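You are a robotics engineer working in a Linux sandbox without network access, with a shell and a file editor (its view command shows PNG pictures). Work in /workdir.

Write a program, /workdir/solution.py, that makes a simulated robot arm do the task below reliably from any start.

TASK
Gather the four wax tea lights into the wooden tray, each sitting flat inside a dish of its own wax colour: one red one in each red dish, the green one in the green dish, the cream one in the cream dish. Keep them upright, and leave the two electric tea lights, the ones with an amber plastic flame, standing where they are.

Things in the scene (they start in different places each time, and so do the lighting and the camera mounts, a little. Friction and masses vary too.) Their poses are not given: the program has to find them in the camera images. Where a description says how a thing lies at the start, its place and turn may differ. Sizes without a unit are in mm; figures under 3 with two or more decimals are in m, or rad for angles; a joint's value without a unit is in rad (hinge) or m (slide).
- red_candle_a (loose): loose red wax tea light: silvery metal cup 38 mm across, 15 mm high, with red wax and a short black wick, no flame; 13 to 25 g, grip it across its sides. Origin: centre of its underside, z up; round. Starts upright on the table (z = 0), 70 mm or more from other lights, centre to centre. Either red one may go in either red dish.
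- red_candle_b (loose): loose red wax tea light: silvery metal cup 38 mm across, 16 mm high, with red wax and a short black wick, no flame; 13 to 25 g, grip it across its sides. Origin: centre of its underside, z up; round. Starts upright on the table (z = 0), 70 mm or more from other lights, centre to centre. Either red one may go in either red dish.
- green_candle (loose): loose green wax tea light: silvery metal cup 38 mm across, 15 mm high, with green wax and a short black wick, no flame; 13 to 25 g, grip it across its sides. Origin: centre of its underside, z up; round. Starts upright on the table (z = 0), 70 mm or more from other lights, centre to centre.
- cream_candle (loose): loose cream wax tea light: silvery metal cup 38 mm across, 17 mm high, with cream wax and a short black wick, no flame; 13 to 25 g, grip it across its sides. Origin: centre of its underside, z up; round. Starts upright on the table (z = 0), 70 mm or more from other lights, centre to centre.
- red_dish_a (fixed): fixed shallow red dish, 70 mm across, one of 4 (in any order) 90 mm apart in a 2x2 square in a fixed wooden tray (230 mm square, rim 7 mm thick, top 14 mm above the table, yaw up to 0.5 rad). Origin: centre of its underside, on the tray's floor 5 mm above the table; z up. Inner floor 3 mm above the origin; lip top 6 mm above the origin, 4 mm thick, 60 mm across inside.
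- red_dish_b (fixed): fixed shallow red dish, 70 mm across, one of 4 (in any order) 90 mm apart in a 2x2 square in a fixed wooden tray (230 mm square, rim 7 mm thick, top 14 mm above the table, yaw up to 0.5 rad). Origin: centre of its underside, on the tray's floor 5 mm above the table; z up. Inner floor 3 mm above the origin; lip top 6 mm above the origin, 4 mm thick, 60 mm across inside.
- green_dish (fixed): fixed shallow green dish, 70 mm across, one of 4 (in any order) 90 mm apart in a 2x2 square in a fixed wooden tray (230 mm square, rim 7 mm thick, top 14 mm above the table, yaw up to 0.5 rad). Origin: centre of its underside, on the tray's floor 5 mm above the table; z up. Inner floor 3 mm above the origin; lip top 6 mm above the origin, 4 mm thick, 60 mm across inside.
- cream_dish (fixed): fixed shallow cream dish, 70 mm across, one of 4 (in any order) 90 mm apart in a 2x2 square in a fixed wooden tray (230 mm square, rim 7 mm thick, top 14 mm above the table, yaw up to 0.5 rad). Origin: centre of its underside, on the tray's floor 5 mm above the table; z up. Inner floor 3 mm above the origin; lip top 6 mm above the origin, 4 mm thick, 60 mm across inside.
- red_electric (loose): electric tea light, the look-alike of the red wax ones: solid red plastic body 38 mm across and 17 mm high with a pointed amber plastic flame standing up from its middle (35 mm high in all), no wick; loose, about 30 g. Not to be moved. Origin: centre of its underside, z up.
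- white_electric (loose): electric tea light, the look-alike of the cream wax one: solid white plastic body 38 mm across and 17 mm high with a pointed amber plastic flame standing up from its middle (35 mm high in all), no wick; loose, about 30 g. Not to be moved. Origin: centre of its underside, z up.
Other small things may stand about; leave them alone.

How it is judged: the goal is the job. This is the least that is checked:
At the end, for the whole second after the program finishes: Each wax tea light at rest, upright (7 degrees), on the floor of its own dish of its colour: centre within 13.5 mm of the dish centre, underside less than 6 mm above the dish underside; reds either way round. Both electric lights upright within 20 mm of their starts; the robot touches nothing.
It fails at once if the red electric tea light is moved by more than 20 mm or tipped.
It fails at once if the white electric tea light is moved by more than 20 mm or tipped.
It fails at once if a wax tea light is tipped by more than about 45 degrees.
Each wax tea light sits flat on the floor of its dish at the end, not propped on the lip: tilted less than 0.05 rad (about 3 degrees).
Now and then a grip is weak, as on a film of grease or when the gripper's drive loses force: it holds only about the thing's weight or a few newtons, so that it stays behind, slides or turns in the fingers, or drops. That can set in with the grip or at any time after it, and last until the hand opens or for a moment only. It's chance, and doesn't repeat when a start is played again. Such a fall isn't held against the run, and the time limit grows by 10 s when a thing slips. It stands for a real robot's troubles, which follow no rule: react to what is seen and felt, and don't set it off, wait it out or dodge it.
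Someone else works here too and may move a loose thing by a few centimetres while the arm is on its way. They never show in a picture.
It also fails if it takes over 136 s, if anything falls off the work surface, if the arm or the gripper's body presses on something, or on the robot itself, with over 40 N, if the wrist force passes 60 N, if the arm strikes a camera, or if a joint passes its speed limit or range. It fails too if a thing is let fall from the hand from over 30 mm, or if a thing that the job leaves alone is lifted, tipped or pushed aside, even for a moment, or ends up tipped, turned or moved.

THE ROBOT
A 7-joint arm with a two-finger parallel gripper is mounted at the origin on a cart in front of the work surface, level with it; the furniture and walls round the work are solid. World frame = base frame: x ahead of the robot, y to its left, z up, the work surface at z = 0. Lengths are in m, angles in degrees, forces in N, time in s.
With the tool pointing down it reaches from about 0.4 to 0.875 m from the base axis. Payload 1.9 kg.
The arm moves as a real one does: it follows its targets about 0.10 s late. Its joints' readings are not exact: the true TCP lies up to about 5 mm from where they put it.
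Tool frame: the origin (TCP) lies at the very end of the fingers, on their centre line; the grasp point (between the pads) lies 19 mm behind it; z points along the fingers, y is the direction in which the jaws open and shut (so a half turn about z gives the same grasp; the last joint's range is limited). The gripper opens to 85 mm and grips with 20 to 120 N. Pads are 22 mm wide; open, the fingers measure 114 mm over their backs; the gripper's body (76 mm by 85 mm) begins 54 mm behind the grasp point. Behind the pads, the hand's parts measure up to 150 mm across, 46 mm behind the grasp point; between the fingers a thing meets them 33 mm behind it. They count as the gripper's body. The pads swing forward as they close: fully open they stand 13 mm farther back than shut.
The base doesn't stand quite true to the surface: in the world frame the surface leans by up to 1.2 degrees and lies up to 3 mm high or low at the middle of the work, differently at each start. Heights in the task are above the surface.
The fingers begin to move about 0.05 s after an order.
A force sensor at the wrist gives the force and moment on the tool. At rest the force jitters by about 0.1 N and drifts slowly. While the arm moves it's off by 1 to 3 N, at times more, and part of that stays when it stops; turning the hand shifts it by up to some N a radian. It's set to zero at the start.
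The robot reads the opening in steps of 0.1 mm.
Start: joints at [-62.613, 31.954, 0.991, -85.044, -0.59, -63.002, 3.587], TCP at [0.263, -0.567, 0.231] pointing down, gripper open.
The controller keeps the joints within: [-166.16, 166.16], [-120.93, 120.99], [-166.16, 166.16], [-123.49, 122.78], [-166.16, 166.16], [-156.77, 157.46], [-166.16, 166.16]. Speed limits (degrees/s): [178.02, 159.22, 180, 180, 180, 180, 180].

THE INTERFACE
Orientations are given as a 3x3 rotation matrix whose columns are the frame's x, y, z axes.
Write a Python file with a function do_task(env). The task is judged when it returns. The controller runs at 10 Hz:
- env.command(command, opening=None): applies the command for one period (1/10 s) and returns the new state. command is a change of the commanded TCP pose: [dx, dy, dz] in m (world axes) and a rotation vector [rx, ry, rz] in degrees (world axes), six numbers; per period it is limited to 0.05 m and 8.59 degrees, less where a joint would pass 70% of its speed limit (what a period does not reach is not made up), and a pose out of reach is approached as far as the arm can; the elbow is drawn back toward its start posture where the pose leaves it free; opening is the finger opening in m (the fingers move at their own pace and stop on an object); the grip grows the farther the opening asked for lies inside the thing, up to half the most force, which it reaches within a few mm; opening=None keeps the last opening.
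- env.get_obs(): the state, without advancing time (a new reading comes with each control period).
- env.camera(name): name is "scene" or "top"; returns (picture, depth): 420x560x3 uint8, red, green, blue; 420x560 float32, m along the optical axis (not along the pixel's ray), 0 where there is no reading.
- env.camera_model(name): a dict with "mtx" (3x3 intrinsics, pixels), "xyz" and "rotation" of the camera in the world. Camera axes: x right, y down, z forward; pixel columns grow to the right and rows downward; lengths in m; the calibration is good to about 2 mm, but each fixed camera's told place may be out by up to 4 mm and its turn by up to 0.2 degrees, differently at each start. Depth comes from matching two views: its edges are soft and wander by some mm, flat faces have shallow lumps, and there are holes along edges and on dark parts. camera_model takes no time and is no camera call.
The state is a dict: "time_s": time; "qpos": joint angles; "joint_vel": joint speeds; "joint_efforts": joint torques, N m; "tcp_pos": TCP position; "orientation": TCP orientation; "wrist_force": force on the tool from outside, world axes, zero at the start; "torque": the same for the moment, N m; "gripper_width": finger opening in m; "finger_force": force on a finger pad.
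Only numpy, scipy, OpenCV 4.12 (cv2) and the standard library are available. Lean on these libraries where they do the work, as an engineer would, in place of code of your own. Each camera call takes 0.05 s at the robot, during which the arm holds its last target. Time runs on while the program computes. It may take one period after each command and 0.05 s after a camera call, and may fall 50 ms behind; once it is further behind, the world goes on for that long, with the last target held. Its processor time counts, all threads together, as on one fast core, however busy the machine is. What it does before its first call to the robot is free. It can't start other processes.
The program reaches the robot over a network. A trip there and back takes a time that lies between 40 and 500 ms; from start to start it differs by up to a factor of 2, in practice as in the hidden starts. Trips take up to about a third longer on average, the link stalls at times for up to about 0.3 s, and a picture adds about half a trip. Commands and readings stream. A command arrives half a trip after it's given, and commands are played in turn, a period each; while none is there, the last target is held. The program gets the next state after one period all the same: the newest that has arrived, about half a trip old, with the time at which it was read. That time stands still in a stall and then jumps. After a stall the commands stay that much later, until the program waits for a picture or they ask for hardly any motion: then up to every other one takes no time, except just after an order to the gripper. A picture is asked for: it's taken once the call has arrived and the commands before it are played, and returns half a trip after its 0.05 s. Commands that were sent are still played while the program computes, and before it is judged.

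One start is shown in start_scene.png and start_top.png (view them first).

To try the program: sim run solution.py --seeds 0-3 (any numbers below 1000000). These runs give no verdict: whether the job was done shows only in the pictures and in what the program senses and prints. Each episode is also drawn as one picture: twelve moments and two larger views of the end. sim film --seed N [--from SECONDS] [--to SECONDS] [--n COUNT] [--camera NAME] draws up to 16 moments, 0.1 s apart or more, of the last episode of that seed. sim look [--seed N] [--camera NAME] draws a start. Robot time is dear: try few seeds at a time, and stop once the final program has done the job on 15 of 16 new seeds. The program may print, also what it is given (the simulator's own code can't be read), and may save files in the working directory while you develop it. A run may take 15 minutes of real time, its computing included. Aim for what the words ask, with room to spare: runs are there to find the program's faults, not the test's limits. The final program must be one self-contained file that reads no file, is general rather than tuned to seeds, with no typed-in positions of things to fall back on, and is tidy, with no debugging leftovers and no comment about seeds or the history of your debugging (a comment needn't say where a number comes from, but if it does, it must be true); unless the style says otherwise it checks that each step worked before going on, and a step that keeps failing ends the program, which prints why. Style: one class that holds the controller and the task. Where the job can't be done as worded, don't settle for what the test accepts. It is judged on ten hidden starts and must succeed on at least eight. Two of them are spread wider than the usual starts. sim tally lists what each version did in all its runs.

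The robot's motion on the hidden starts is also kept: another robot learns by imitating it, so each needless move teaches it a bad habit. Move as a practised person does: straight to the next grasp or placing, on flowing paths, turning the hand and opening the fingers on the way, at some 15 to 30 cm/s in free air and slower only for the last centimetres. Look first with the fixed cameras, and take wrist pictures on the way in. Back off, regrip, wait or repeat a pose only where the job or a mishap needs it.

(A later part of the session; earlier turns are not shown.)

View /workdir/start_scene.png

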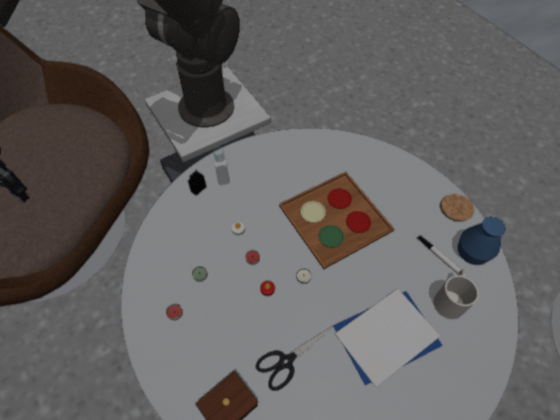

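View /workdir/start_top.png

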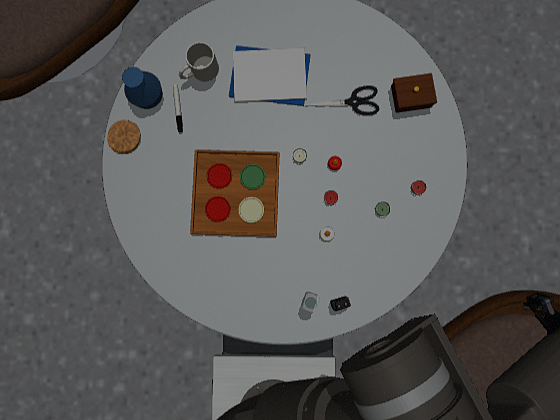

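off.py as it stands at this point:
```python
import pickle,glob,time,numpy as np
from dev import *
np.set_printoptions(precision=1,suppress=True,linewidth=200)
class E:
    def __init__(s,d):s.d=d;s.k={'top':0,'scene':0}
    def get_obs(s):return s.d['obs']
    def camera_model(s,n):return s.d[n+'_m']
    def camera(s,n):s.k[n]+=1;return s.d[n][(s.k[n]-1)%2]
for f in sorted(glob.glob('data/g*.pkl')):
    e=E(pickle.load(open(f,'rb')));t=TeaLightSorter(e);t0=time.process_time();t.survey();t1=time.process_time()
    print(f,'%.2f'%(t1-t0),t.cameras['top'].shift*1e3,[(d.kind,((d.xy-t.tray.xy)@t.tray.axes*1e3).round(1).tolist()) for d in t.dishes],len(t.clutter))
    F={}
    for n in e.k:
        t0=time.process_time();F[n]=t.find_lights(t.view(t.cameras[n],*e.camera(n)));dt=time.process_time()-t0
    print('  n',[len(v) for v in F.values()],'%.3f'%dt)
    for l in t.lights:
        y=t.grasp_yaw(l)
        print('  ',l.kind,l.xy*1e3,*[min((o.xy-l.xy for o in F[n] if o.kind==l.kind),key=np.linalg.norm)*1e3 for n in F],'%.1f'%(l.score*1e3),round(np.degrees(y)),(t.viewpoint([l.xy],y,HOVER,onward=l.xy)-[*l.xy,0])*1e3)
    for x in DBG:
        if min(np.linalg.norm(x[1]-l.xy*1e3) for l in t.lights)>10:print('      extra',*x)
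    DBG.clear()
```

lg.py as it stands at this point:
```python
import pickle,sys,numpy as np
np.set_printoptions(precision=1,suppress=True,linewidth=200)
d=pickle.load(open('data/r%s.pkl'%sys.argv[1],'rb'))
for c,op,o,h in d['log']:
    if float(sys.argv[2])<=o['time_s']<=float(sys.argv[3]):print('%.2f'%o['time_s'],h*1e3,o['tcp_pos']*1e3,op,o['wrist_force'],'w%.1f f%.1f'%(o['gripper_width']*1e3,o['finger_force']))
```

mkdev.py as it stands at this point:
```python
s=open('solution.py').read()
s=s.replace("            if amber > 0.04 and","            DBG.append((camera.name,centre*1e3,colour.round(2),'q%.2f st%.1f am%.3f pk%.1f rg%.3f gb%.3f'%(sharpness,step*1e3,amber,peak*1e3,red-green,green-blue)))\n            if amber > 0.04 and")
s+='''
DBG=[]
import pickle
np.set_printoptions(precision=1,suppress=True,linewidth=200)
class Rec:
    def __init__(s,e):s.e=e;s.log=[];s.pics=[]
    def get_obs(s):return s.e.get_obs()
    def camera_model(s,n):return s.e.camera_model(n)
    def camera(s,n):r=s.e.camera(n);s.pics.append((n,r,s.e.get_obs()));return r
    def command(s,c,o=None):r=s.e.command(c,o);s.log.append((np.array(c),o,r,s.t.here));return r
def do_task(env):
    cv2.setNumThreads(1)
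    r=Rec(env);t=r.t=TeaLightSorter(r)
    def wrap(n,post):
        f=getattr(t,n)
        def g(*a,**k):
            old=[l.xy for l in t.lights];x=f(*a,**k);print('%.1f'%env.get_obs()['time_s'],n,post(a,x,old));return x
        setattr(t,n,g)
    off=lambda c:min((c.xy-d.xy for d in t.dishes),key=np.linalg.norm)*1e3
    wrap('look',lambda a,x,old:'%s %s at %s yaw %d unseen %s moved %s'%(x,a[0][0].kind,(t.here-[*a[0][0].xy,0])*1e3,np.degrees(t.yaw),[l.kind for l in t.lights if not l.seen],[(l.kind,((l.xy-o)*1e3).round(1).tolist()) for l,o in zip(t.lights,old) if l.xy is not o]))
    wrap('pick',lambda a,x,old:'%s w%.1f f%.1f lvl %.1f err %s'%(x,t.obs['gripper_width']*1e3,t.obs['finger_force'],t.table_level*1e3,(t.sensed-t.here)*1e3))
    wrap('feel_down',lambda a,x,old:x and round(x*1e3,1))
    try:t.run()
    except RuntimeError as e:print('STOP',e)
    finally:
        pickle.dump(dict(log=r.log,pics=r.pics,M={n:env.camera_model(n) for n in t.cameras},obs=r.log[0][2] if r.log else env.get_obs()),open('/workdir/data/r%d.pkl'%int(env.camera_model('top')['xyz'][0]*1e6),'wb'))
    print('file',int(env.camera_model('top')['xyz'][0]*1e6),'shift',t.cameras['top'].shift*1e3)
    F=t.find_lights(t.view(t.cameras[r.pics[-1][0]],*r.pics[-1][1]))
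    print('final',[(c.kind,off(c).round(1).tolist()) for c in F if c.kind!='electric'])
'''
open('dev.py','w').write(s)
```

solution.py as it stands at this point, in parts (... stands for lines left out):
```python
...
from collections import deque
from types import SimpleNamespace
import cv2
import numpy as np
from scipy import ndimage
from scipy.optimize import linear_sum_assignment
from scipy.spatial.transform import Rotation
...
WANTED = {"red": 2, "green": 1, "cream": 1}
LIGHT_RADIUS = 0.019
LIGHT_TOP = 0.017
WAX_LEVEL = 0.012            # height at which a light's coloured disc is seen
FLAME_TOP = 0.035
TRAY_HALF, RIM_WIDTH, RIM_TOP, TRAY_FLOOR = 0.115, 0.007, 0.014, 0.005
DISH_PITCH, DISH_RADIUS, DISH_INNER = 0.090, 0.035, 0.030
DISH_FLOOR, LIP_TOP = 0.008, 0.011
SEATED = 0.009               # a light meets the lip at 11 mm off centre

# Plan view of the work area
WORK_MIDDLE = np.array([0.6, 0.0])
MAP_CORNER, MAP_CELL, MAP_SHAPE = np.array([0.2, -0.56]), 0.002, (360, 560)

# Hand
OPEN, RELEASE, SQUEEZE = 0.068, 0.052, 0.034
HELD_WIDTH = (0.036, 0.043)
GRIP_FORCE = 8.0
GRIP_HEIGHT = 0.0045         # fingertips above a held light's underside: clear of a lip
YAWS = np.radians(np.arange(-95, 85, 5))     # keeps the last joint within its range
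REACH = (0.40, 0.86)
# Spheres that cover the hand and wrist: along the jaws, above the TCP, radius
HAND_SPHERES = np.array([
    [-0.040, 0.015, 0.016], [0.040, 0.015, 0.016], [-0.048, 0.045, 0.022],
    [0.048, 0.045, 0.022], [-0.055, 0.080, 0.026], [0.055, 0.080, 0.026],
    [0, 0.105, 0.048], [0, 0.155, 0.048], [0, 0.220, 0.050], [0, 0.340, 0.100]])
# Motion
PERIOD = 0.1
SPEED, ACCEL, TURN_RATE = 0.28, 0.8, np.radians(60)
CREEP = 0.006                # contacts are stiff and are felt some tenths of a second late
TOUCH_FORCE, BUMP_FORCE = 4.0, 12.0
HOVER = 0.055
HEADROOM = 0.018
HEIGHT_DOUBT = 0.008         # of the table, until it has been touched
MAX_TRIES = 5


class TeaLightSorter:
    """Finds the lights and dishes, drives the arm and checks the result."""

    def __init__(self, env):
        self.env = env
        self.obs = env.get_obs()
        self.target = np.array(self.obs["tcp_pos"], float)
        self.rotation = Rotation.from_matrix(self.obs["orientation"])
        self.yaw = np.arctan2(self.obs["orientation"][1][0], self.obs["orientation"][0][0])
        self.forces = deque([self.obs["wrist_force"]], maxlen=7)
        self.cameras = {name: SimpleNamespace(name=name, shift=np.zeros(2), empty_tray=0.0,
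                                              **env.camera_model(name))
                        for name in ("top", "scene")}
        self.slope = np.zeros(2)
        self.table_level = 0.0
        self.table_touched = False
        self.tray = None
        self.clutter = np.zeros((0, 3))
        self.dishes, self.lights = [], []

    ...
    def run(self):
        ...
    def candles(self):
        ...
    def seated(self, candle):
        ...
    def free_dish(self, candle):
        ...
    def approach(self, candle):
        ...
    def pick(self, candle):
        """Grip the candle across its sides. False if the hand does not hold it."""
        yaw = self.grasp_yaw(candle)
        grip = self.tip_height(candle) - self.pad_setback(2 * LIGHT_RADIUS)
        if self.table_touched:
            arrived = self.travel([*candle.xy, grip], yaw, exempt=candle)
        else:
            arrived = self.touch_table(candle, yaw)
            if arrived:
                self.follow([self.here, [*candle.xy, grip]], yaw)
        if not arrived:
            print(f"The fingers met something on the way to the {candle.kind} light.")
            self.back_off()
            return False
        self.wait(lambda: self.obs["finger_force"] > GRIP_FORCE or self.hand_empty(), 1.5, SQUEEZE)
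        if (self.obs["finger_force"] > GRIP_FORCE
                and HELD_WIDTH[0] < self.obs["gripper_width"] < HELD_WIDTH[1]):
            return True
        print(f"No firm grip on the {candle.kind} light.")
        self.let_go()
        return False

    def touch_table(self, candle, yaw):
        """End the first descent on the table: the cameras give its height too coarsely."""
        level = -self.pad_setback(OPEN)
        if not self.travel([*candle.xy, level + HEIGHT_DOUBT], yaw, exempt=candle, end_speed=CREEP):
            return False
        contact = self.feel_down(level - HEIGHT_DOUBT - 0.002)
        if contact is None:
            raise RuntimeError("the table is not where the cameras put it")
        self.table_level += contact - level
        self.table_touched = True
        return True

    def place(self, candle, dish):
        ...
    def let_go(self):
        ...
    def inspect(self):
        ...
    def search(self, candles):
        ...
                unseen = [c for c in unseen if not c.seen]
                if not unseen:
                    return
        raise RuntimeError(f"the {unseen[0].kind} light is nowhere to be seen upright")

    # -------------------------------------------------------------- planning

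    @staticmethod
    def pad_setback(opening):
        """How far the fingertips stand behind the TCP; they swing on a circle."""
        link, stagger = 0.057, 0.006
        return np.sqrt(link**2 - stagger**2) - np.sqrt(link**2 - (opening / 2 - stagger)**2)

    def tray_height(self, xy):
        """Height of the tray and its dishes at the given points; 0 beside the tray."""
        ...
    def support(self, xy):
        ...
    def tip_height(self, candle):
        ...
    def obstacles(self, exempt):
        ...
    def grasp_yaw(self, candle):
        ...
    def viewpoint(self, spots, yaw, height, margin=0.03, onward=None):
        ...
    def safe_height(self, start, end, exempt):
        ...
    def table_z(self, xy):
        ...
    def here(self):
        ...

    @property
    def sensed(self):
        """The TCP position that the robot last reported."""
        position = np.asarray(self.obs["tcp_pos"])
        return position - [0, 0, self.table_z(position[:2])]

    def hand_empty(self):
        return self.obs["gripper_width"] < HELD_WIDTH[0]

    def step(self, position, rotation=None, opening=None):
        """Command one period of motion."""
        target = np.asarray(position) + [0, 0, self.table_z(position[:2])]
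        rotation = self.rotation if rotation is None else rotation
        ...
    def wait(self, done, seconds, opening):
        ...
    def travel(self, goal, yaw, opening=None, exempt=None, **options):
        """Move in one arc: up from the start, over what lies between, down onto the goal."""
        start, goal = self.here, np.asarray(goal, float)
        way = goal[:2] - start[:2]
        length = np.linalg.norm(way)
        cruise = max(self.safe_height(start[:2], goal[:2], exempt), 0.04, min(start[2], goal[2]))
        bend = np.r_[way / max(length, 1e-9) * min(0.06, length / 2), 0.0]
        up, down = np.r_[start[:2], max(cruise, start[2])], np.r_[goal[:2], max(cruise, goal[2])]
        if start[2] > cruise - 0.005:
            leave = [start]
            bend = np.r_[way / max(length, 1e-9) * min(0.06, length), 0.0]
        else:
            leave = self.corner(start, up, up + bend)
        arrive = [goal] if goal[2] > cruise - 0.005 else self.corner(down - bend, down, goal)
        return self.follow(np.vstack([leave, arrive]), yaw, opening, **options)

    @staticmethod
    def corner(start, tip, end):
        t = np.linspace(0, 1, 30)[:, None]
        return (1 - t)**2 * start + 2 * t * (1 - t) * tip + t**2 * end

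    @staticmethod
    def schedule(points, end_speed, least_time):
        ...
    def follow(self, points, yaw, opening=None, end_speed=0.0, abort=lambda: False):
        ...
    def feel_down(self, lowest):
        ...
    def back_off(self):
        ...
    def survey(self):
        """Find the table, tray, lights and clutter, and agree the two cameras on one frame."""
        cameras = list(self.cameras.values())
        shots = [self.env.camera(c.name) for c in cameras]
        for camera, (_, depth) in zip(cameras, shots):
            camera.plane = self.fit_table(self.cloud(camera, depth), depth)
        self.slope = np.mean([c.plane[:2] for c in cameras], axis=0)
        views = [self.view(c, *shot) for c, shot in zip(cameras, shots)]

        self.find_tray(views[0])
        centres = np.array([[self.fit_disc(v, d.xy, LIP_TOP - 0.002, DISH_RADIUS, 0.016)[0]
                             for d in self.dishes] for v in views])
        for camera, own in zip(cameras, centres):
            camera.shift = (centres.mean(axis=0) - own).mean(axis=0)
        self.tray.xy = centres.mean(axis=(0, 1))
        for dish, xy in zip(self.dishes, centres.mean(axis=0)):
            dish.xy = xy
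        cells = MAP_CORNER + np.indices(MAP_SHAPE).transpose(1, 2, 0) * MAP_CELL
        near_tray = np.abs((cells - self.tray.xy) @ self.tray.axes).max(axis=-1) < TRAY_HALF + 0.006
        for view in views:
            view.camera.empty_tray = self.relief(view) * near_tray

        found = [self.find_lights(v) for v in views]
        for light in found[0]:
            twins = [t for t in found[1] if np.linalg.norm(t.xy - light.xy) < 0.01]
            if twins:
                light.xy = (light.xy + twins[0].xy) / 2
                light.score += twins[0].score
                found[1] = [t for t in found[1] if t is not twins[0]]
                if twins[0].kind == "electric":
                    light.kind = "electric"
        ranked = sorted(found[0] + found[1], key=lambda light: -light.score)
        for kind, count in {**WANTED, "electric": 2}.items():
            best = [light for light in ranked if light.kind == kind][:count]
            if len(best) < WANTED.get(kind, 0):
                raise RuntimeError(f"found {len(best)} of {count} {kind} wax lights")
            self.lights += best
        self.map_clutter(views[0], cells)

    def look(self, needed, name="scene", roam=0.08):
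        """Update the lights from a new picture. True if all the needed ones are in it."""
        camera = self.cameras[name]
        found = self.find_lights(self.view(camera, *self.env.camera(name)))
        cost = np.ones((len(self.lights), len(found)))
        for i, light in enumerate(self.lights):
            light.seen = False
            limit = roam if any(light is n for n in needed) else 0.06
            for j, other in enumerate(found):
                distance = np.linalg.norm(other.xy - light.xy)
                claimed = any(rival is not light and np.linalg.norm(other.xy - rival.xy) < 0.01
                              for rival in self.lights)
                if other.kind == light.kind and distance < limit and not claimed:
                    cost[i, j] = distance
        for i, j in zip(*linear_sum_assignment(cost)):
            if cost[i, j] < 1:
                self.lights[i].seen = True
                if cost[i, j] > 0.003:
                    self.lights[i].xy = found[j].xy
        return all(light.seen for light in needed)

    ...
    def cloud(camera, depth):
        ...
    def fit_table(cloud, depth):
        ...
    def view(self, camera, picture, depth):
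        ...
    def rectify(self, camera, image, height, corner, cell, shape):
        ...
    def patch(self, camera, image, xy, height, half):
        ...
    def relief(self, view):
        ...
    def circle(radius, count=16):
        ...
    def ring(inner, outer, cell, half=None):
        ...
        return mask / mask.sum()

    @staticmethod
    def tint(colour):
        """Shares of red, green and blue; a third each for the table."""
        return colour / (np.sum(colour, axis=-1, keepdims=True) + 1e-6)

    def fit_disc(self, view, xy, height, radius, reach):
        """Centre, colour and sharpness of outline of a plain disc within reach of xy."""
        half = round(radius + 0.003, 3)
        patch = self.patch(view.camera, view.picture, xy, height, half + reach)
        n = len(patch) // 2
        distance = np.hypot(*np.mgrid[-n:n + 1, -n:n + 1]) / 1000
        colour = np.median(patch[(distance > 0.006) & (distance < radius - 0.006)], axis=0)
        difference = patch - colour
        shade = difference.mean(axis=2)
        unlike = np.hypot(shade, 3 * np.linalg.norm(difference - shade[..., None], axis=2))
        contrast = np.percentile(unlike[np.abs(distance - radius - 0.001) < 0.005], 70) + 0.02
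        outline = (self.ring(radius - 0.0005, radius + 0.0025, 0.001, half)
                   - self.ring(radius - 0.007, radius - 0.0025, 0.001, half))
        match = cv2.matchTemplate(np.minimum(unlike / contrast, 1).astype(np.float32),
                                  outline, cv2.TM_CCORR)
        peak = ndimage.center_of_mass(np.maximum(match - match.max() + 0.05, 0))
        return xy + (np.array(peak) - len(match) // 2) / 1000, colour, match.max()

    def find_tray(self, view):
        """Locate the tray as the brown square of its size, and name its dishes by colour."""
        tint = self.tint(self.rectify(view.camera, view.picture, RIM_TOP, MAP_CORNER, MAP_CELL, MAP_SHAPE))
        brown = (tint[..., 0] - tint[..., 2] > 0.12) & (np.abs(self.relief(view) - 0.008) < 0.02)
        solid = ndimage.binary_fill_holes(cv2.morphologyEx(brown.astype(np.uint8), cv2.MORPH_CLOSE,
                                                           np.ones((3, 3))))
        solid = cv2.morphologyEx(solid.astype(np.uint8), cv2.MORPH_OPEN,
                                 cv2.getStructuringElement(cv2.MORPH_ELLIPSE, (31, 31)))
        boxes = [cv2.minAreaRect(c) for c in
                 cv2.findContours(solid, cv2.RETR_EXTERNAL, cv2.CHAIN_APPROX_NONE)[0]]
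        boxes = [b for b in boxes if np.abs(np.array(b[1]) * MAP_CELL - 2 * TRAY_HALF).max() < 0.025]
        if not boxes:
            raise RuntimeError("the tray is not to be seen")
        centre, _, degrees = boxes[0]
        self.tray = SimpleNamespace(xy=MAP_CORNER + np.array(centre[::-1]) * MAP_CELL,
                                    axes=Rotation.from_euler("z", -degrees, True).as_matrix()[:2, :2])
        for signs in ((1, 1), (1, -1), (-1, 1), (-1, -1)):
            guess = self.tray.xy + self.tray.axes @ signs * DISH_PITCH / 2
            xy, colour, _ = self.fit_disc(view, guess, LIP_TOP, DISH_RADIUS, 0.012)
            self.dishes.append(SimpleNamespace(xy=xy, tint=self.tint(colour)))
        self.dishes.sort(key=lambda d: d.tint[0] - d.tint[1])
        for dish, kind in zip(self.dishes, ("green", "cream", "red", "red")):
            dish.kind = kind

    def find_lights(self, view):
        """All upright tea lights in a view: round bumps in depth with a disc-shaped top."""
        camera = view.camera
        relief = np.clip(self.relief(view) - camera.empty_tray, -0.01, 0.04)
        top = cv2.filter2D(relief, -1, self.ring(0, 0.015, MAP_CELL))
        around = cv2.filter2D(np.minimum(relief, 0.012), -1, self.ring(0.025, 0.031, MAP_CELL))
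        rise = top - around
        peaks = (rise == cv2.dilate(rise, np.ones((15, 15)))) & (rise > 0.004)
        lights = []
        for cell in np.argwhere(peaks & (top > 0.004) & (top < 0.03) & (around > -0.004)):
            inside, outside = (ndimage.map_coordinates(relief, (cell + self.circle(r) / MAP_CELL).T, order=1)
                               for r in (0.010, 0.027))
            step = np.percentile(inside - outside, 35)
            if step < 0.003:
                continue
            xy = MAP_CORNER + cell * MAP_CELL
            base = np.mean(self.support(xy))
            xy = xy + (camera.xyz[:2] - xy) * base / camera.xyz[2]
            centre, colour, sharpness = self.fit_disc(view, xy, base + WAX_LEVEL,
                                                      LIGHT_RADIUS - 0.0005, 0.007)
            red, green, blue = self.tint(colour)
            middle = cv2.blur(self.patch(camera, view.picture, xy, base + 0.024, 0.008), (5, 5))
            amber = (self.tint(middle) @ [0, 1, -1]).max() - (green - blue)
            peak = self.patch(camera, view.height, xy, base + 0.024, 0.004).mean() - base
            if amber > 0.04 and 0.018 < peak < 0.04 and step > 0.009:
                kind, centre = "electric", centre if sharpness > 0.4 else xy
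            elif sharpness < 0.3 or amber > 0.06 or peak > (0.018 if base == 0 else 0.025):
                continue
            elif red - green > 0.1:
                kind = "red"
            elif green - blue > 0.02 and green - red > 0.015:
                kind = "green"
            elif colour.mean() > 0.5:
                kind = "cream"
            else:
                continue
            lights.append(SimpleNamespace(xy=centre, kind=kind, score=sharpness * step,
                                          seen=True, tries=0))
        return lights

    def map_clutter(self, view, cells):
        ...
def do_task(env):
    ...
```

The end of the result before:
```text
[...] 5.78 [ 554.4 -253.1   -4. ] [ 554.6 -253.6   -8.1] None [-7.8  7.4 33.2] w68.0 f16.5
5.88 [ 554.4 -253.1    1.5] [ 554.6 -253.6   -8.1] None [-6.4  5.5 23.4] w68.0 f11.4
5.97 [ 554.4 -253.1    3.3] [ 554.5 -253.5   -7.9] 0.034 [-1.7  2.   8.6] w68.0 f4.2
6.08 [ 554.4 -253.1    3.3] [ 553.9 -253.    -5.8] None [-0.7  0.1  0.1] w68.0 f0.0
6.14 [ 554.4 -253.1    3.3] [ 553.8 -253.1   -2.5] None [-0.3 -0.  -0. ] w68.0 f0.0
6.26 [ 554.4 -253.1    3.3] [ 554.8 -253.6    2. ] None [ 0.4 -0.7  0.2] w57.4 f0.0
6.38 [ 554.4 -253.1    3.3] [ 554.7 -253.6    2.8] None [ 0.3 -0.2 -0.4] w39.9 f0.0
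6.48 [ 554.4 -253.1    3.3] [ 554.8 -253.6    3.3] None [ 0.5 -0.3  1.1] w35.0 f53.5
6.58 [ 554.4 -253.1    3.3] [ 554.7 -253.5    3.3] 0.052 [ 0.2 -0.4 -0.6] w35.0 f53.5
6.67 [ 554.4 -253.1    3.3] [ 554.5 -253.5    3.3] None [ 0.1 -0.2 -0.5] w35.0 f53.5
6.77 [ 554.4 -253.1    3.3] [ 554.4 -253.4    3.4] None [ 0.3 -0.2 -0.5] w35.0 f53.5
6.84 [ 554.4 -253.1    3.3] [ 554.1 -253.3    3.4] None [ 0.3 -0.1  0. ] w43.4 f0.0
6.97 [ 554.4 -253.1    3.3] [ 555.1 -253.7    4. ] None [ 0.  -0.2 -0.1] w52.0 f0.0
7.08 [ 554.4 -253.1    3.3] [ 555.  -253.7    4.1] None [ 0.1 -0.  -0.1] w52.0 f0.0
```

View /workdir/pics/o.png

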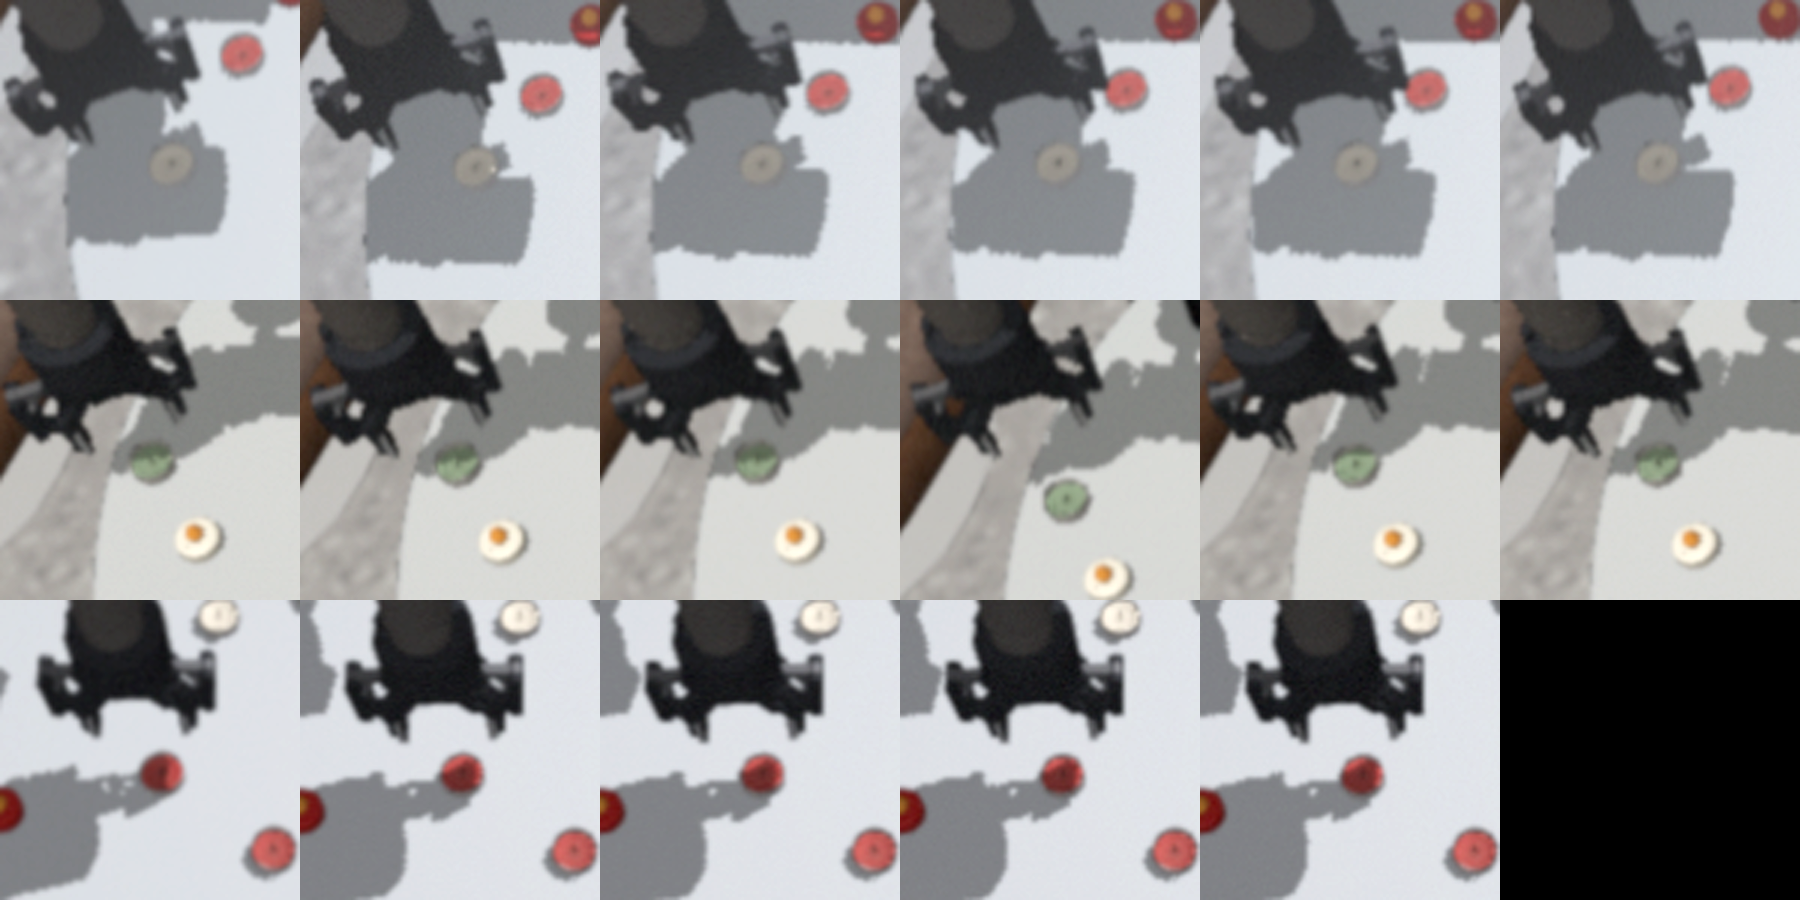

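```bash
cd /workdir; python3 - <<'E'
s=open('solution.py').read()
def rep(a,b):
    global s
    assert s.count(a)==1,(s.count(a),a)
    s=s.replace(a,b)
def between(a,b,new):
    global s
    i=s.index(a);j=s.index(b,i);s=s[:i]+new+s[j:]
rep("0.068, 0.052, 0.034","0.068, 0.052, 0.028")
rep("HELD_WIDTH = (0.036, 0.043)","HELD_WIDTH = (0.031, 0.041)")
rep("GRIP_FORCE = 8.0","GRIP_FORCE = 15.0")
rep("HEIGHT_DOUBT = 0.008 ","HEIGHT_DOUBT = 0.010 ")
between('        self.wait(lambda: self.obs["finger_force"]','            return True\n        print(f"No firm','''        self.wait(lambda: self.grip_firm() or self.hand_empty(), 1.5, SQUEEZE)
        if self.grip_firm():
''')
rep('''    def hand_empty(self):
''','''    def grip_firm(self):
        return (self.obs["finger_force"] > GRIP_FORCE
                and HELD_WIDTH[0] < self.obs["gripper_width"] < HELD_WIDTH[1])

    def hand_empty(self):
''')
between("        way = goal[:2] - start[:2]\n","    @staticmethod\n    def corner",'''        cruise = max(self.safe_height(start[:2], goal[:2], exempt), 0.04, min(start[2], goal[2]))
        up, down = (np.r_[end[:2], max(cruise, end[2])] for end in (start, goal))
        rises, sinks = up[2] > start[2] + 0.003, down[2] > goal[2] + 0.003
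        length = np.linalg.norm(down - up) + 1e-9
        bend = (down - up) * min(0.06 / length, 0.5 if rises and sinks else 1.0)
        leave = self.corner(start, up, up + bend) if rises else [start]
        arrive = self.corner(down - bend, down, goal) if sinks else [goal]
        return self.follow(np.vstack([leave, arrive]), yaw, opening, **options)

''')
between("    def fit_disc","    def find_tray",'''    def fit_disc(self, view, xy, height, radius, reach):
        """Centre, colour and sharpness of outline of a plain disc within reach of xy.

        The fit is made on colour and on tint alone, which shadows leave much the same;
        the sharper one is kept.
        """
        half = round(radius + 0.003, 3)
        patch = self.patch(view.camera, view.picture, xy, height, half + reach)
        n = len(patch) // 2
        distance = np.hypot(*np.mgrid[-n:n + 1, -n:n + 1]) / 1000
        inside = (distance > 0.006) & (distance < radius - 0.006)
        outline = (self.ring(radius - 0.0005, radius + 0.0025, 0.001, half)
                   - self.ring(radius - 0.007, radius - 0.0025, 0.001, half))
        tint, shade = self.tint(patch), patch.mean(axis=2)
        other_tint = 8 * np.linalg.norm(tint - np.median(tint[inside], axis=0), axis=2)
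        other_shade = shade - np.median(shade[inside])
        matches = []
        for unlike in (np.hypot(other_tint, other_shade), other_tint):
            contrast = np.percentile(unlike[np.abs(distance - radius - 0.001) < 0.005], 70) + 0.02
            matches.append(cv2.matchTemplate(np.minimum(unlike / contrast, 1).astype(np.float32),
                                             outline, cv2.TM_CCORR))
        match = max(matches, key=np.max)
        centre = xy + (self.summit(match, 0.05) - len(match) // 2) / 1000
        return centre, np.median(patch[inside], axis=0), match.max()

    @staticmethod
    def summit(values, depth):
        """Index of the maximum, to a fraction of a cell."""
        return np.array(ndimage.center_of_mass(np.maximum(values - values.max() + depth, 0)))

''')
rep("np.clip(self.relief(view) - camera.empty_tray, -0.01, 0.04)","np.clip(self.relief(view) - camera.background, -0.01, 0.04)")
rep("empty_tray=0.0","background=0.0")
rep("view.camera.empty_tray = self.relief(view) * near_tray","view.camera.background = self.relief(view) * near_tray")
rep("        self.map_clutter(views[0], cells)\n","""        self.map_clutter(views[0], cells)
        clear_of_lights = np.all([np.linalg.norm(cells - light.xy, axis=-1) > LIGHT_RADIUS + 0.012
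                                  for light in self.lights], axis=0)
        for view in views:
            relief = self.relief(view)
            raised = cv2.dilate(cv2.blur(relief, (5, 5)), np.ones((5, 5))) > 0.004
            view.camera.background = relief * (near_tray | raised & clear_of_lights & (relief > -0.01))
""")
between("            xy = MAP_CORNER + cell * MAP_CELL\n","            red, green, blue =",'''            nearby = cv2.getRectSubPix(rise, (9, 9), cell[::-1].astype(float))
            xy = MAP_CORNER + (cell + self.summit(nearby, 0.002) - 4) * MAP_CELL
            base = np.mean(self.support(xy))
            xy = xy + (camera.xyz[:2] - xy) * base / camera.xyz[2]
            centre, colour, sharpness = self.fit_disc(view, xy, base + WAX_LEVEL,
                                                      LIGHT_RADIUS - 0.0005, 0.007)
            centre, error = (centre, 0.003) if sharpness > 0.4 else (xy, 0.005)
''')
rep('kind, centre = "electric", centre if sharpness > 0.4 else xy','kind = "electric"')
rep("elif sharpness < 0.3 or amber","elif (sharpness < 0.3 and step < 0.005) or amber")
rep("colour.mean() > 0.5","colour.mean() > 0.42")
rep("seen=True, tries=0))","error=error, seen=True, tries=0))")
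rep("cost[i, j] > 0.003","cost[i, j] > found[j].error")
open('solution.py','w').write(s)
E
sed -i "s/centre\*1e3,colour/centre*1e3,(xy-centre)*1e3,colour/" mkdev.py; python3 mkdev.py
cat > off2.py <<'E'
import pickle,sys,numpy as np
from dev import *
class E:
    def __init__(s,d):s.d=d;s.k=0
    def get_obs(s):return s.d['obs']
    def camera_model(s,n):return s.d['M'][n]
    def camera(s,n):s.k+=1;return s.d['pics'][s.k-1][1]
for f in sys.argv[1:]:
    d=pickle.load(open('data/r%s.pkl'%f,'rb'));t=TeaLightSorter(E(d));t.survey();DBG.clear();print(f,[(l.kind,(l.xy*1e3).round(1).tolist()) for l in t.lights],[(l.kind,(l.xy*1e3).round(1).tolist()) for l in t.dishes])
    for n,p,o in d['pics'][2:]:
        F=t.find_lights(t.view(t.cameras[n],*p));print(' t=%.1f'%o['time_s'])
        for x in DBG:
            k=[l.kind for l in F if np.linalg.norm(l.xy*1e3-x[1])<.01]
            if k!=['electric']:print('    ',k,*x[1:])
        DBG.clear()
E
python3 off2.py 374300 398295 355795 | cut -c1-200|head -120;  python3 off.py | grep -v extra | cut -c1-75
```

```text
374300 [('red', [493.2, -203.0]), ('red', [452.2, -293.4]), ('green', [672.1, -47.0]), ('cream', [510.6, -391.1]), ('electric', [596.3, -129.6]), ('electric', [414.1, -222.1])] [('green', [522.2, 133.
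 t=2.7
     [] [224.5 -41.4] [0. 0.] [1. 1. 1.] q0.17 st6.5 am0.007 pk41.4 rg0.001 gb0.000
     ['cream'] [ 229.1 -144.1] [0. 0.] [0.6 0.6 0.6] q0.15 st6.9 am0.007 pk11.4 rg0.001 gb0.000
     ['red'] [ 452.2 -294.4] [-2.1  1.6] [0.9 0.5 0.5] q0.71 st6.2 am0.002 pk6.8 rg0.216 gb0.011
     ['red'] [ 493.3 -203.4] [ 0.  -0.6] [0.9 0.5 0.5] q0.71 st7.3 am0.003 pk7.7 rg0.224 gb0.008
     ['cream'] [ 509.9 -392. ] [0.5 1.4] [0.7 0.7 0.6] q0.58 st8.0 am0.002 pk9.3 rg0.019 gb0.026
     ['green'] [672.6 -47.2] [ 2.2 -0.6] [0.7 0.8 0.7] q0.68 st6.2 am0.002 pk5.9 rg-0.030 gb0.052
 t=7.0
     ['red'] [ 452.2 -294.4] [-1.  2.] [0.9 0.5 0.5] q0.71 st5.4 am0.003 pk6.9 rg0.214 gb0.009
     ['cream'] [ 481.7 -373.2] [ 2.4 -1.9] [0.7 0.6 0.6] q0.59 st8.6 am0.001 pk9.7 rg0.019 gb0.023
     ['red'] [ 493.3 -203.4] [0.5 1.5] [0.9 0.5 0.5] q0.71 st8.1 am0.001 pk8.3 rg0.222 gb0.006
     ['green'] [672.5 -47.1] [ 1.7 -1.7] [0.7 0.8 0.7] q0.68 st7.5 am0.002 pk6.3 rg-0.030 gb0.049
     [] [808.6 439.2] [0. 0.] [0.5 0.7 0.8] q0.05 st4.0 am0.066 pk62.2 rg-0.062 gb-0.068
 t=7.7
     ['cream'] [ 481.5 -373.2] [ 2.8 -1.6] [0.7 0.6 0.6] q0.58 st10.2 am0.003 pk10.9 rg0.019 gb0.026
     ['red'] [ 493.3 -203.5] [-0.7  0.9] [0.9 0.5 0.5] q0.72 st8.3 am0.002 pk9.1 rg0.226 gb0.008
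     ['green'] [672.6 -47.2] [ 1.7 -0.6] [0.7 0.8 0.7] q0.67 st7.5 am0.002 pk7.0 rg-0.030 gb0.052
 t=10.5
     ['cream'] [ 481.1 -375.3] [ 2.  -1.3] [0.7 0.6 0.6] q0.59 st9.6 am0.002 pk9.9 rg0.016 gb0.025
     ['red'] [ 493.2 -203.4] [-1.2  0.1] [0.9 0.5 0.5] q0.71 st7.0 am0.002 pk8.3 rg0.225 gb0.009
     ['green'] [672.6 -47.3] [ 1.4 -2. ] [0.7 0.8 0.7] q0.68 st7.7 am0.001 pk6.9 rg-0.032 gb0.052
 t=13.3
     [] [223.8 -41.7] [0. 0.] [1. 1. 1.] q0.16 st3.9 am0.007 pk35.6 rg0.001 gb-0.002
     ['cream'] [ 481.5 -376.7] [ 1.7 -2. ] [0.7 0.6 0.6] q0.59 st9.2 am0.002 pk10.6 rg0.019 gb0.024
     ['red'] [ 493.3 -203.4] [ 1.1 -0.9] [0.9 0.5 0.5] q0.72 st6.6 am0.001 pk7.5 rg0.226 gb0.007
     ['green'] [672.6 -47.2] [ 1.3 -0.7] [0.7 0.8 0.7] q0.67 st7.6 am0.002 pk6.1 rg-0.030 gb0.050
 t=16.1
     [] [227.8 -85.2] [0. 0.] [0.6 0.6 0.6] q0.15 st4.4 am0.004 pk53.6 rg-0.008 gb0.003
     ['cream'] [ 481.5 -379.4] [ 0.7 -0.9] [0.7 0.6 0.6] q0.59 st9.1 am0.003 pk11.7 rg0.017 gb0.025
     ['red'] [ 493.3 -203.4] [0.9 1. ] [0.9 0.5 0.5] q0.72 st7.7 am0.002 pk8.1 rg0.223 gb0.008
     ['green'] [672.5 -47.2] [0.8 0.9] [0.7 0.8 0.7] q0.68 st7.5 am0.002 pk7.2 rg-0.032 gb0.052
398295 [('red', [504.5, -54.3]), ('red', [650.7, -144.7]), ('green', [397.7, -376.7]), ('cream', [648.4, -21.1]), ('electric', [715.6, -123.7]), ('electric', [486.6, -377.6])] [('green', [477.7, 200.1
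 t=2.5
     [] [226.2 -84.7] [0. 0.] [0.8 0.8 0.8] q0.21 st4.5 am0.010 pk54.8 rg-0.011 gb0.005
     ['green'] [ 398.3 -376.1] [-4.  -1.1] [0.6 0.6 0.5] q0.66 st7.1 am0.009 pk10.6 rg-0.039 gb0.063
     ['red'] [504.6 -53.7] [-0.3  1.1] [0.9 0.4 0.4] q0.67 st8.3 am0.002 pk9.8 rg0.310 gb0.012
     ['red'] [ 650.9 -144.1] [-1.2  0.9] [0.9 0.4 0.4] q0.75 st7.5 am0.002 pk8.5 rg0.272 gb0.014
     ['cream'] [648.3 -20.2] [ 2.7 -1.1] [1.1 1.1 1. ] q0.73 st8.2 am0.001 pk8.1 rg0.020 gb0.027
 t=6.5
     ['green'] [ 398.6 -374.8] [-3.7 -1.2] [0.5 0.6 0.5] q0.66 st6.9 am0.002 pk9.3 rg-0.039 gb0.065
     ['red'] [504.6 -53.6] [-1.4  0.2] [0.9 0.4 0.4] q0.67 st8.7 am0.002 pk9.7 rg0.308 gb0.012
     ['cream'] [648.3 -20.2] [ 1.5 -1. ] [1.1 1.1 1. ] q0.73 st8.7 am0.001 pk9.3 rg0.020 gb0.027
     ['red'] [ 650.9 -144.1] [ 0.  -0.4] [0.9 0.4 0.4] q0.74 st7.1 am0.005 pk8.1 rg0.271 gb0.014
 t=8.9
     ['green'] [ 399.  -371.6] [-6.1  0.5] [0.5 0.5 0.4] q0.66 st6.0 am0.025 pk10.8 rg-0.022 gb0.044
     ['red'] [504.6 -53.8] [-1.5  0.7] [0.9 0.4 0.4] q0.67 st7.6 am0.000 pk10.5 rg0.305 gb0.012
     ['red'] [ 650.9 -144.1] [-0.8  0.7] [0.9 0.4 0.4] q0.74 st8.0 am0.005 pk7.8 rg0.270 gb0.013
     ['cream'] [648.3 -20.2] [ 1.9 -1.3] [1.1 1.1 1. ] q0.73 st8.9 am0.001 pk7.6 rg0.017 gb0.028
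 t=9.7
     ['green'] [ 398.5 -371.4] [-6.  -0.2] [0.7 0.8 0.6] q0.68 st7.1 am0.007 pk9.9 rg-0.034 gb0.057
     ['red'] [504.6 -53.8] [-0.1  0.6] [0.9 0.4 0.4] q0.67 st6.8 am0.003 pk8.6 rg0.309 gb0.012
     ['red'] [ 650.8 -144.1] [1.7 1.4] [0.9 0.4 0.4] q0.74 st7.5 am0.007 pk8.4 rg0.270 gb0.013
     ['cream'] [648.2 -20.3] [ 3.2 -0.9] [1.1 1.1 1. ] q0.73 st8.6 am0.002 pk8.5 rg0.020 gb0.027
 t=10.5
     ['green'] [ 399.  -371.6] [-5.8 -1. ] [0.6 0.7 0.6] q0.67 st5.8 am0.002 pk10.8 rg-0.040 gb0.064
     ['red'] [504.7 -53.8] [-1.  -0.2] [0.9 0.4 0.4] q0.67 st7.6 am0.002 pk8.9 rg0.305 gb0.013
     ['red'] [ 650.8 -144.1] [0.8 0.4] [0.9 0.4 0.4] q0.74 st7.1 am0.006 pk8.6 rg0.267 gb0.013
     ['cream'] [648.3 -20.2] [ 2.5 -1.6] [1.1 1.1 1. ] q0.72 st8.6 am0.002 pk7.6 rg0.017 gb0.027
     [] [885.  288.7] [0. 0.] [1. 1. 1.] q0.16 st4.6 am0.010 pk26.2 rg0.001 gb0.003
 t=12.7
     ['green'] [ 398.8 -368.1] [-6.9 -1.6] [0.5 0.5 0.5] q0.65 st6.9 am0.028 pk10.3 rg-0.018 gb0.039
     ['red'] [504.6 -53.7] [-0.3  1.5] [0.9 0.4 0.4] q0.67 st7.1 am0.004 pk8.4 rg0.307 gb0.011
     ['cream'] [648.3 -20.3] [ 0.6 -0. ] [1.1 1.1 1. ] q0.73 st9.8 am0.002 pk9.9 rg0.017 gb0.027
     ['red'] [ 650.9 -144.1] [-0.1 -2. ] [0.9 0.4 0.4] q0.75 st6.9 am0.004 pk6.5 rg0.266 gb0.014
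 t=13.5
     ['green'] [ 399.  -368.1] [-6.6 -2.9] [0.7 0.7 0.6] q0.67 st5.2 am0.006 pk8.7 rg-0.036 gb0.058
     ['red'] [504.6 -53.7] [-2.1  0.8] [0.9 0.4 0.4] q0.67 st8.5 am0.003 pk9.8 rg0.308 gb0.011
     ['red'] [ 650.9 -144.1] [-0.9  0.4] [0.9 0.4 0.4] q0.74 st6.6 am0.006 pk7.8 rg0.272 gb0.015
     ['cream'] [648.3 -20.2] [ 2.  -2.3] [1.1 1.1 1. ] q0.73 st8.4 am0.002 pk7.9 rg0.020 gb0.027
     [] [795.  405.1] [0. 0.] [1. 1. 1.] q0.28 st3.3 am0.003 pk8.0 rg-0.001 gb-0.001
     [] [900.2 188.1] [0. 0.] [0.6 0.6 0.5] q0.29 st4.0 am0.000 pk45.7 rg0.013 gb0.017
 t=14.2
     ['green'] [ 397.5 -368.1] [-7.  -1.4] [0.6 0.6 0.5] q0.60 st8.0 am0.005 pk11.3 rg-0.038 gb0.059
     ['red'] [504.7 -53.8] [-0.9  1.7] [0.9 0.4 0.4] q0.67 st7.2 am0.002 pk9.3 rg0.306 gb0.014
     ['red'] [ 650.8 -144.1] [-0.1 -0.6] [0.9 0.4 0.4] q0.74 st8.2 am0.005 pk7.6 rg0.268 gb0.015
     ['cream'] [648.3 -20.2] [ 2.6 -0.6] [1.1 1.1 1. ] q0.72 st9.1 am0.001 pk8.0 rg0.017 gb0.027
     [] [881.5 286.9] [0. 0.] [1. 1. 1.] q0.18 st3.1 am0.010 pk20.5 rg0.003 gb0.004
 t=15.0
     [] [229.7 -85.5] [0. 0.] [0.6 0.7 0.6] q0.14 st5.6 am0.004 pk57.4 rg-0.023 gb0.009
     ['green'] [ 398.8 -368.1] [-6.7 -2.7] [0.7 0.7 0.6] q0.66 st7.0 am0.008 pk10.1 rg-0.033 gb0.054
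     ['red'] [504.6 -53.8] [1.8 0.7] [0.9 0.4 0.4] q0.67 st9.7 am0.005 pk10.0 rg0.304 gb0.013
     ['cream'] [648.3 -20.3] [ 1.5 -0.8] [1.1 1.1 1. ] q0.72 st8.9 am0.002 pk8.6 rg0.020 gb0.027
     ['red'] [ 650.8 -144.1] [ 0.6 -0.6] [0.9 0.4 0.4] q0.74 st7.1 am0.006 pk8.0 rg0.271 gb0.014
 t=15.8
     [] [220.9 -43.8] [0. 0.] [0.6 0.7 0.6] q0.09 st5.3 am0.004 pk53.4 rg-0.027 gb0.008
     ['green'] [ 399.4 -367.9] [-3.   1.4] [0.7 0.8 0.6] q0.68 st8.6 am0.003 pk10.4 rg-0.041 gb0.064
     ['red'] [504.6 -53.7] [0.  0.4] [0.9 0.4 0.4] q0.67 st7.9 am0.003 pk9.4 rg0.306 gb0.012
     ['red'] [ 650.8 -144.1] [-0.2  1.5] [0.9 0.4 0.4] q0.74 st7.1 am0.007 pk7.7 rg0.270 gb0.015
     ['cream'] [648.3 -20.2] [ 2.6 -1.7] [1.1 1.1 1. ] q0.72 st8.7 am0.001 pk6.7 rg0.017 gb0.027
 t=18.0
     ['green'] [ 399.6 -366.3] [-4.9  1.4] [0.6 0.7 0.5] q0.67 st6.8 am0.003 pk10.2 rg-0.043 gb0.065
     ['red'] [504.6 -53.6] [0.8 1.2] [0.9 0.4 0.4] q0.67 st8.7 am0.003 pk9.8 rg0.304 gb0.013
     ['red'] [ 650.8 -144.1] [-2.1 -1.3] [0.9 0.4 0.4] q0.75 st7.6 am0.005 pk8.3 rg0.267 gb0.013
     ['cream'] [648.3 -20.2] [ 2.9 -1.4] [1.1 1.1 1. ] q0.73 st8.3 am0.002 pk7.3 rg0.017 gb0.027
     [] [ 806.  -320.7] [0. 0.] [0.5 0.3 0.2] q0.22 st3.5 am0.036 pk43.0 rg0.153 gb0.067
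355795 [('red', [554.5, -253.4]), ('red', [649.1, -200.4]), ('green', [468.4, -40.3]), ('cream', [444.1, -131.5]), ('electric', [508.9, -384.4]), ('electric', [411.6, -190.4])] [('green', [450.7, 252.
 t=3.4
     ['cream'] [ 443.9 -130.4] [-1.1  0.9] [1.1 1.  1. ] q0.69 st7.7 am0.002 pk10.2 rg0.018 gb0.027
     ['green'] [468.5 -39.6] [-0.7 -1.8] [0.7 0.8 0.6] q0.67 st8.1 am0.004 pk10.0 rg-0.041 gb0.060
     ['red'] [ 554.8 -251.8] [0.5 0.5] [0.5 0.2 0.2] q0.72 st9.8 am0.008 pk8.3 rg0.318 gb0.016
     ['red'] [ 665.6 -208.2] [-1.2  1.3] [0.9 0.4 0.4] q0.75 st7.7 am0.003 pk8.8 rg0.264 gb0.014
 t=8.2
     ['cream'] [ 443.9 -130.3] [-2.3 -1. ] [1.1 1.  1. ] q0.68 st8.1 am0.002 pk11.4 rg0.017 gb0.027
     ['green'] [468.3 -39.6] [-1.2 -0.2] [0.7 0.8 0.6] q0.67 st5.9 am0.002 pk8.4 rg-0.041 gb0.061
     ['red'] [ 553.6 -252.1] [1.6 1.8] [0.6 0.2 0.2] q0.74 st9.0 am0.010 pk8.6 rg0.334 gb0.011
     ['red'] [ 665.6 -208.3] [0. 2.] [0.9 0.4 0.4] q0.75 st8.7 am0.006 pk9.9 rg0.264 gb0.014
     [] [888.1 286.2] [0. 0.] [0.9 0.9 0.9] q0.27 st5.5 am0.005 pk43.4 rg0.009 gb0.011
 t=11.4
     ['cream'] [ 444.  -130.3] [-2.  -1.1] [1.1 1.  1. ] q0.67 st8.6 am0.002 pk11.4 rg0.018 gb0.029
     ['green'] [468.4 -39.6] [-0.1 -2. ] [0.7 0.8 0.6] q0.67 st6.8 am0.005 pk8.2 rg-0.040 gb0.062
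     ['red'] [ 554.3 -252.1] [1.5 0.1] [0.5 0.2 0.2] q0.72 st9.4 am0.010 pk9.1 rg0.331 gb0.014
     ['red'] [ 665.6 -208.2] [-0.  -0.1] [0.9 0.4 0.4] q0.76 st8.0 am0.004 pk8.8 rg0.264 gb0.017
 t=14.5
     ['cream'] [ 443.8 -130.3] [-1.4  0.4] [1.1 1.  0.9] q0.67 st7.7 am0.001 pk9.9 rg0.018 gb0.029
     ['green'] [468.3 -39.6] [-0.6 -0.9] [0.7 0.8 0.6] q0.67 st7.4 am0.003 pk8.3 rg-0.040 gb0.063
     ['red'] [ 554.5 -253. ] [2.  1.5] [0.5 0.2 0.2] q0.72 st9.2 am0.007 pk9.9 rg0.334 gb0.012
     ['red'] [ 665.6 -208.2] [-0.8  0.7] [0.9 0.4 0.4] q0.75 st9.1 am0.003 pk9.7 rg0.264 gb0.015
 t=17.8
     ['cream'] [ 443.9 -130.3] [-2.9 -0.6] [1.1 1.  0.9] q0.69 st8.0 am0.001 pk12.2 rg0.017 gb0.029
data/g0_398295.pkl 0.21 [ 3.7 -3.4] [('green', [44.5, -44.9]), ('cream', [-
  n [6, 6] 0.031
   red [504.5 -54.3] [-0.2 -0.5] [0.1 0.5] 13.1 -40 [ 0.  0. 55.]
   red [ 650.7 -144.7] [-0.2 -0.7] [0.3 0.6] 9.0 -20 [-20.   0.  55.]
   green [ 397.6 -376.7] [-0.2 -0.6] [0.3 0.7] 10.3 -10 [ 0.  0. 55.]
   cream [648.4 -21.1] [ 0.2 -0.6] [-0.2  0.8] 13.3 -50 [-10.  10.  55.]
   electric [ 715.7 -123.8] [-0.6 -0.2] [0.6 0.4] 21.7 -20 [-30. -10.  55.]
   electric [ 486.6 -377.6] [ 1.5 -1.4] [-1.5  1.5] 20.5 -10 [-10.   0.  55
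data/g1_349099.pkl 0.19 [ 1.7 -0.9] [('green', [-44.8, -44.9]), ('cream', [
  n [6, 6] 0.034
   red [590.7 -18.7] [ 0.  -1.2] [0.1 1.1] 12.0 -50 [-10.  10.  55.]
   red [ 579.5 -321.2] [ 0.1 -1.6] [-0.1  1.7] 11.1 -10 [-30. -10.  55.]
   green [ 516.9 -246.3] [ 0.1 -1.6] [-0.2  1.5] 11.3 -25 [-20.   0.  55.]
   cream [ 615.2 -206.8] [ 0.6 -1.5] [-0.4  1.5] 14.9 -35 [-20.  10.  55.]
   electric [ 520.8 -379.6] [ 1.8 -2.2] [-1.8  2.3] 21.2 -5 [-20. -10.  55.
   electric [ 437.3 -259.4] [-0.1 -3.2] [1.9 2.6] 17.3 -20 [-10.   0.  55.]
data/g2_374300.pkl 0.18 [-4.9  2.5] [('green', [-45.6, 45.2]), ('cream', [4
  n [7, 7] 0.031
   red [ 493.1 -202.9] [-0.   0.4] [ 0.2 -0.5] 10.6 -30 [-10.   0.  55.]
   red [ 452.2 -293.5] [-0.1  0.9] [ 0.1 -0.9] 10.2 -20 [-10.   0.  55.]
   green [672.  -47.1] [-0.6  0.2] [ 0.7 -0.4] 10.8 -55 [-10.  10.  55.]
   cream [ 510.6 -391.1] [0.1 0.9] [-0.1 -0.9] 13.4 -10 [-20. -10.  55.]
   electric [ 596.4 -129.7] [ 0.7 -0.4] [-0.9  0. ] 19.2 -40 [-20.   0.  55
   electric [ 414.1 -222.2] [0.4 0.3] [-0.4 -0.4] 17.8 -25 [ 0.  0. 55.]
data/g3_355795.pkl 0.19 [-1.3  0.2] [('green', [-45.1, 44.9]), ('cream', [4
  n [7, 6] 0.033
   red [ 554.5 -253.4] [-0.1 -1.1] [0.1 1.1] 12.5 -30 [-20.   0.  55.]
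   red [ 649.1 -200.3] [ 0.2 -1.3] [-0.2  1.3] 11.0 -40 [-30.   0.  55.]
   green [468.4 -40.3] [ 0.  -0.7] [-0.1  0.8] 10.7 -45 [ 0.  0. 55.]
   cream [ 444.1 -131.5] [ 0.1 -1.1] [-0.1  1. ] 12.1 -80 [-40. -70.  55.]
   electric [ 509.  -384.4] [-0.9 -1.3] [0.8 1.4] 21.2 -10 [-20. -10.  55.]
   electric [ 411.2 -189.8] [ 1.1 -1.6] [-0.6  2.3] 17.4 -80 [-40. -60.  55
data/g4_379835.pkl 0.18 [-0.   0.7] [('green', [-45.2, 45.2]), ('cream', [4
  n [6, 6] 0.030
   red [679.4 -32.5] [-0.2  0. ] [ 0.3 -0. ] 12.3 -50 [-10.  10.  55.]
   red [ 648.5 -144.2] [-0.4 -0.1] [ 0.2 -0. ] 10.8 -40 [-20.  10.  55.]
   green [ 568.5 -161.2] [-0.3  0. ] [0.2 0. ] 10.5 -65 [-10.  20.  55.]
   cream [ 542.8 -224.7] [-0.1 -0.1] [0.2 0.1] 11.8 -75 [-60. -30.  55.]
   electric [ 520.1 -390.4] [-0.5 -0.5] [0.6 0.2] 21.9 -5 [-20. -10.  55.]
   electric [498.5 -93.3] [ 2.  -1.8] [-1.9  0.9] 13.8 -35 [-10.   0.  55.]
data/g5_393602.pkl 0.18 [-0.9 -0.8] [('green', [-45.2, 44.8]), ('cream', [-
  n [6, 6] 0.030
   red [ 494.6 -269.3] [-1.4  1. ] [ 1.3 -1. ] 13.4 -20 [-10.   0.  55.]
   red [629.   -8.2] [-1.1  0. ] [1.2 0.1] 10.0 -50 [-10.  10.  55.]
   green [ 546.3 -310. ] [-1.6  0.9] [ 1.5 -1. ] 11.6 -15 [-20. -10.  55.]
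   cream [ 617.8 -207.8] [-1.3  0.8] [ 1.5 -0.8] 9.9 -30 [-20.   0.  55.]
   electric [ 572.5 -124.8] [-1.2  0.4] [ 1.1 -0.4] 20.5 -35 [-20.   0.  55
   electric [ 457.4 -137.3] [-0.3  0.7] [-0.2  0.9] 13.4 -30 [ 0.  0. 55.]
data/g6_352166.pkl 0.18 [ 1.1 -1.1] [('green', [44.5, 45.1]), ('cream', [45
  n [6, 6] 0.029
   red [ 675.9 -186.1] [-1.3 -0.2] [1.2 0.1] 12.1 -40 [-30.   0.  55.]
   red [ 659.3 -280.3] [-1.2  0.2] [ 1.3 -0.1] 9.9 -25 [-30.   0.  55.]
   green [ 502.8 -233.4] [-0.8  0.5] [ 0.9 -0.4] 11.5 20 [-10. -10.  55.]
   cream [ 536.9 -172.7] [-1.   0.2] [ 1.  -0.3] 10.6 -85 [-60. -40.  55.]
   electric [ 600.4 -119.7] [-1.  -0.1] [ 1.2 -0.1] 21.0 -15 [-20. -10.  55
   electric [ 498.9 -329.7] [-0.7 -0.1] [-1.4  1.6] 12.8 -15 [-10.   0.  55
data/g7_365382.pkl 0.18 [-1.4  0. ] [('green', [45.2, 45.0]), ('cream', [-4
  n [6, 6] 0.030
   red [ 594.8 -117.4] [ 0.4 -0.4] [-0.5  0.5] 13.7 -45 [-10.  10.  55.]
   red [ 538.5 -300.7] [ 0.8 -0.7] [-0.9  0.6] 10.9 -20 [-20.   0.  55.]
   green [ 586.3 -408.5] [ 1.2 -0.8] [-1.1  0.8] 11.2 -10 [-30. -10.  55.]
   cream [620.8 -31.3] [ 0.3 -0.8] [-0.4  0.8] 14.4 -55 [-10.  10.  55.]
   electric [ 483.4 -152.4] [ 1.2 -1.3] [-1.   1.2] 20.6 -35 [-10.   0.  55
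   electric [ 411.6 -286.9] [ 2.6 -2.4] [-4.8  2.9] 13.8 -20 [-10.   0.  55
```

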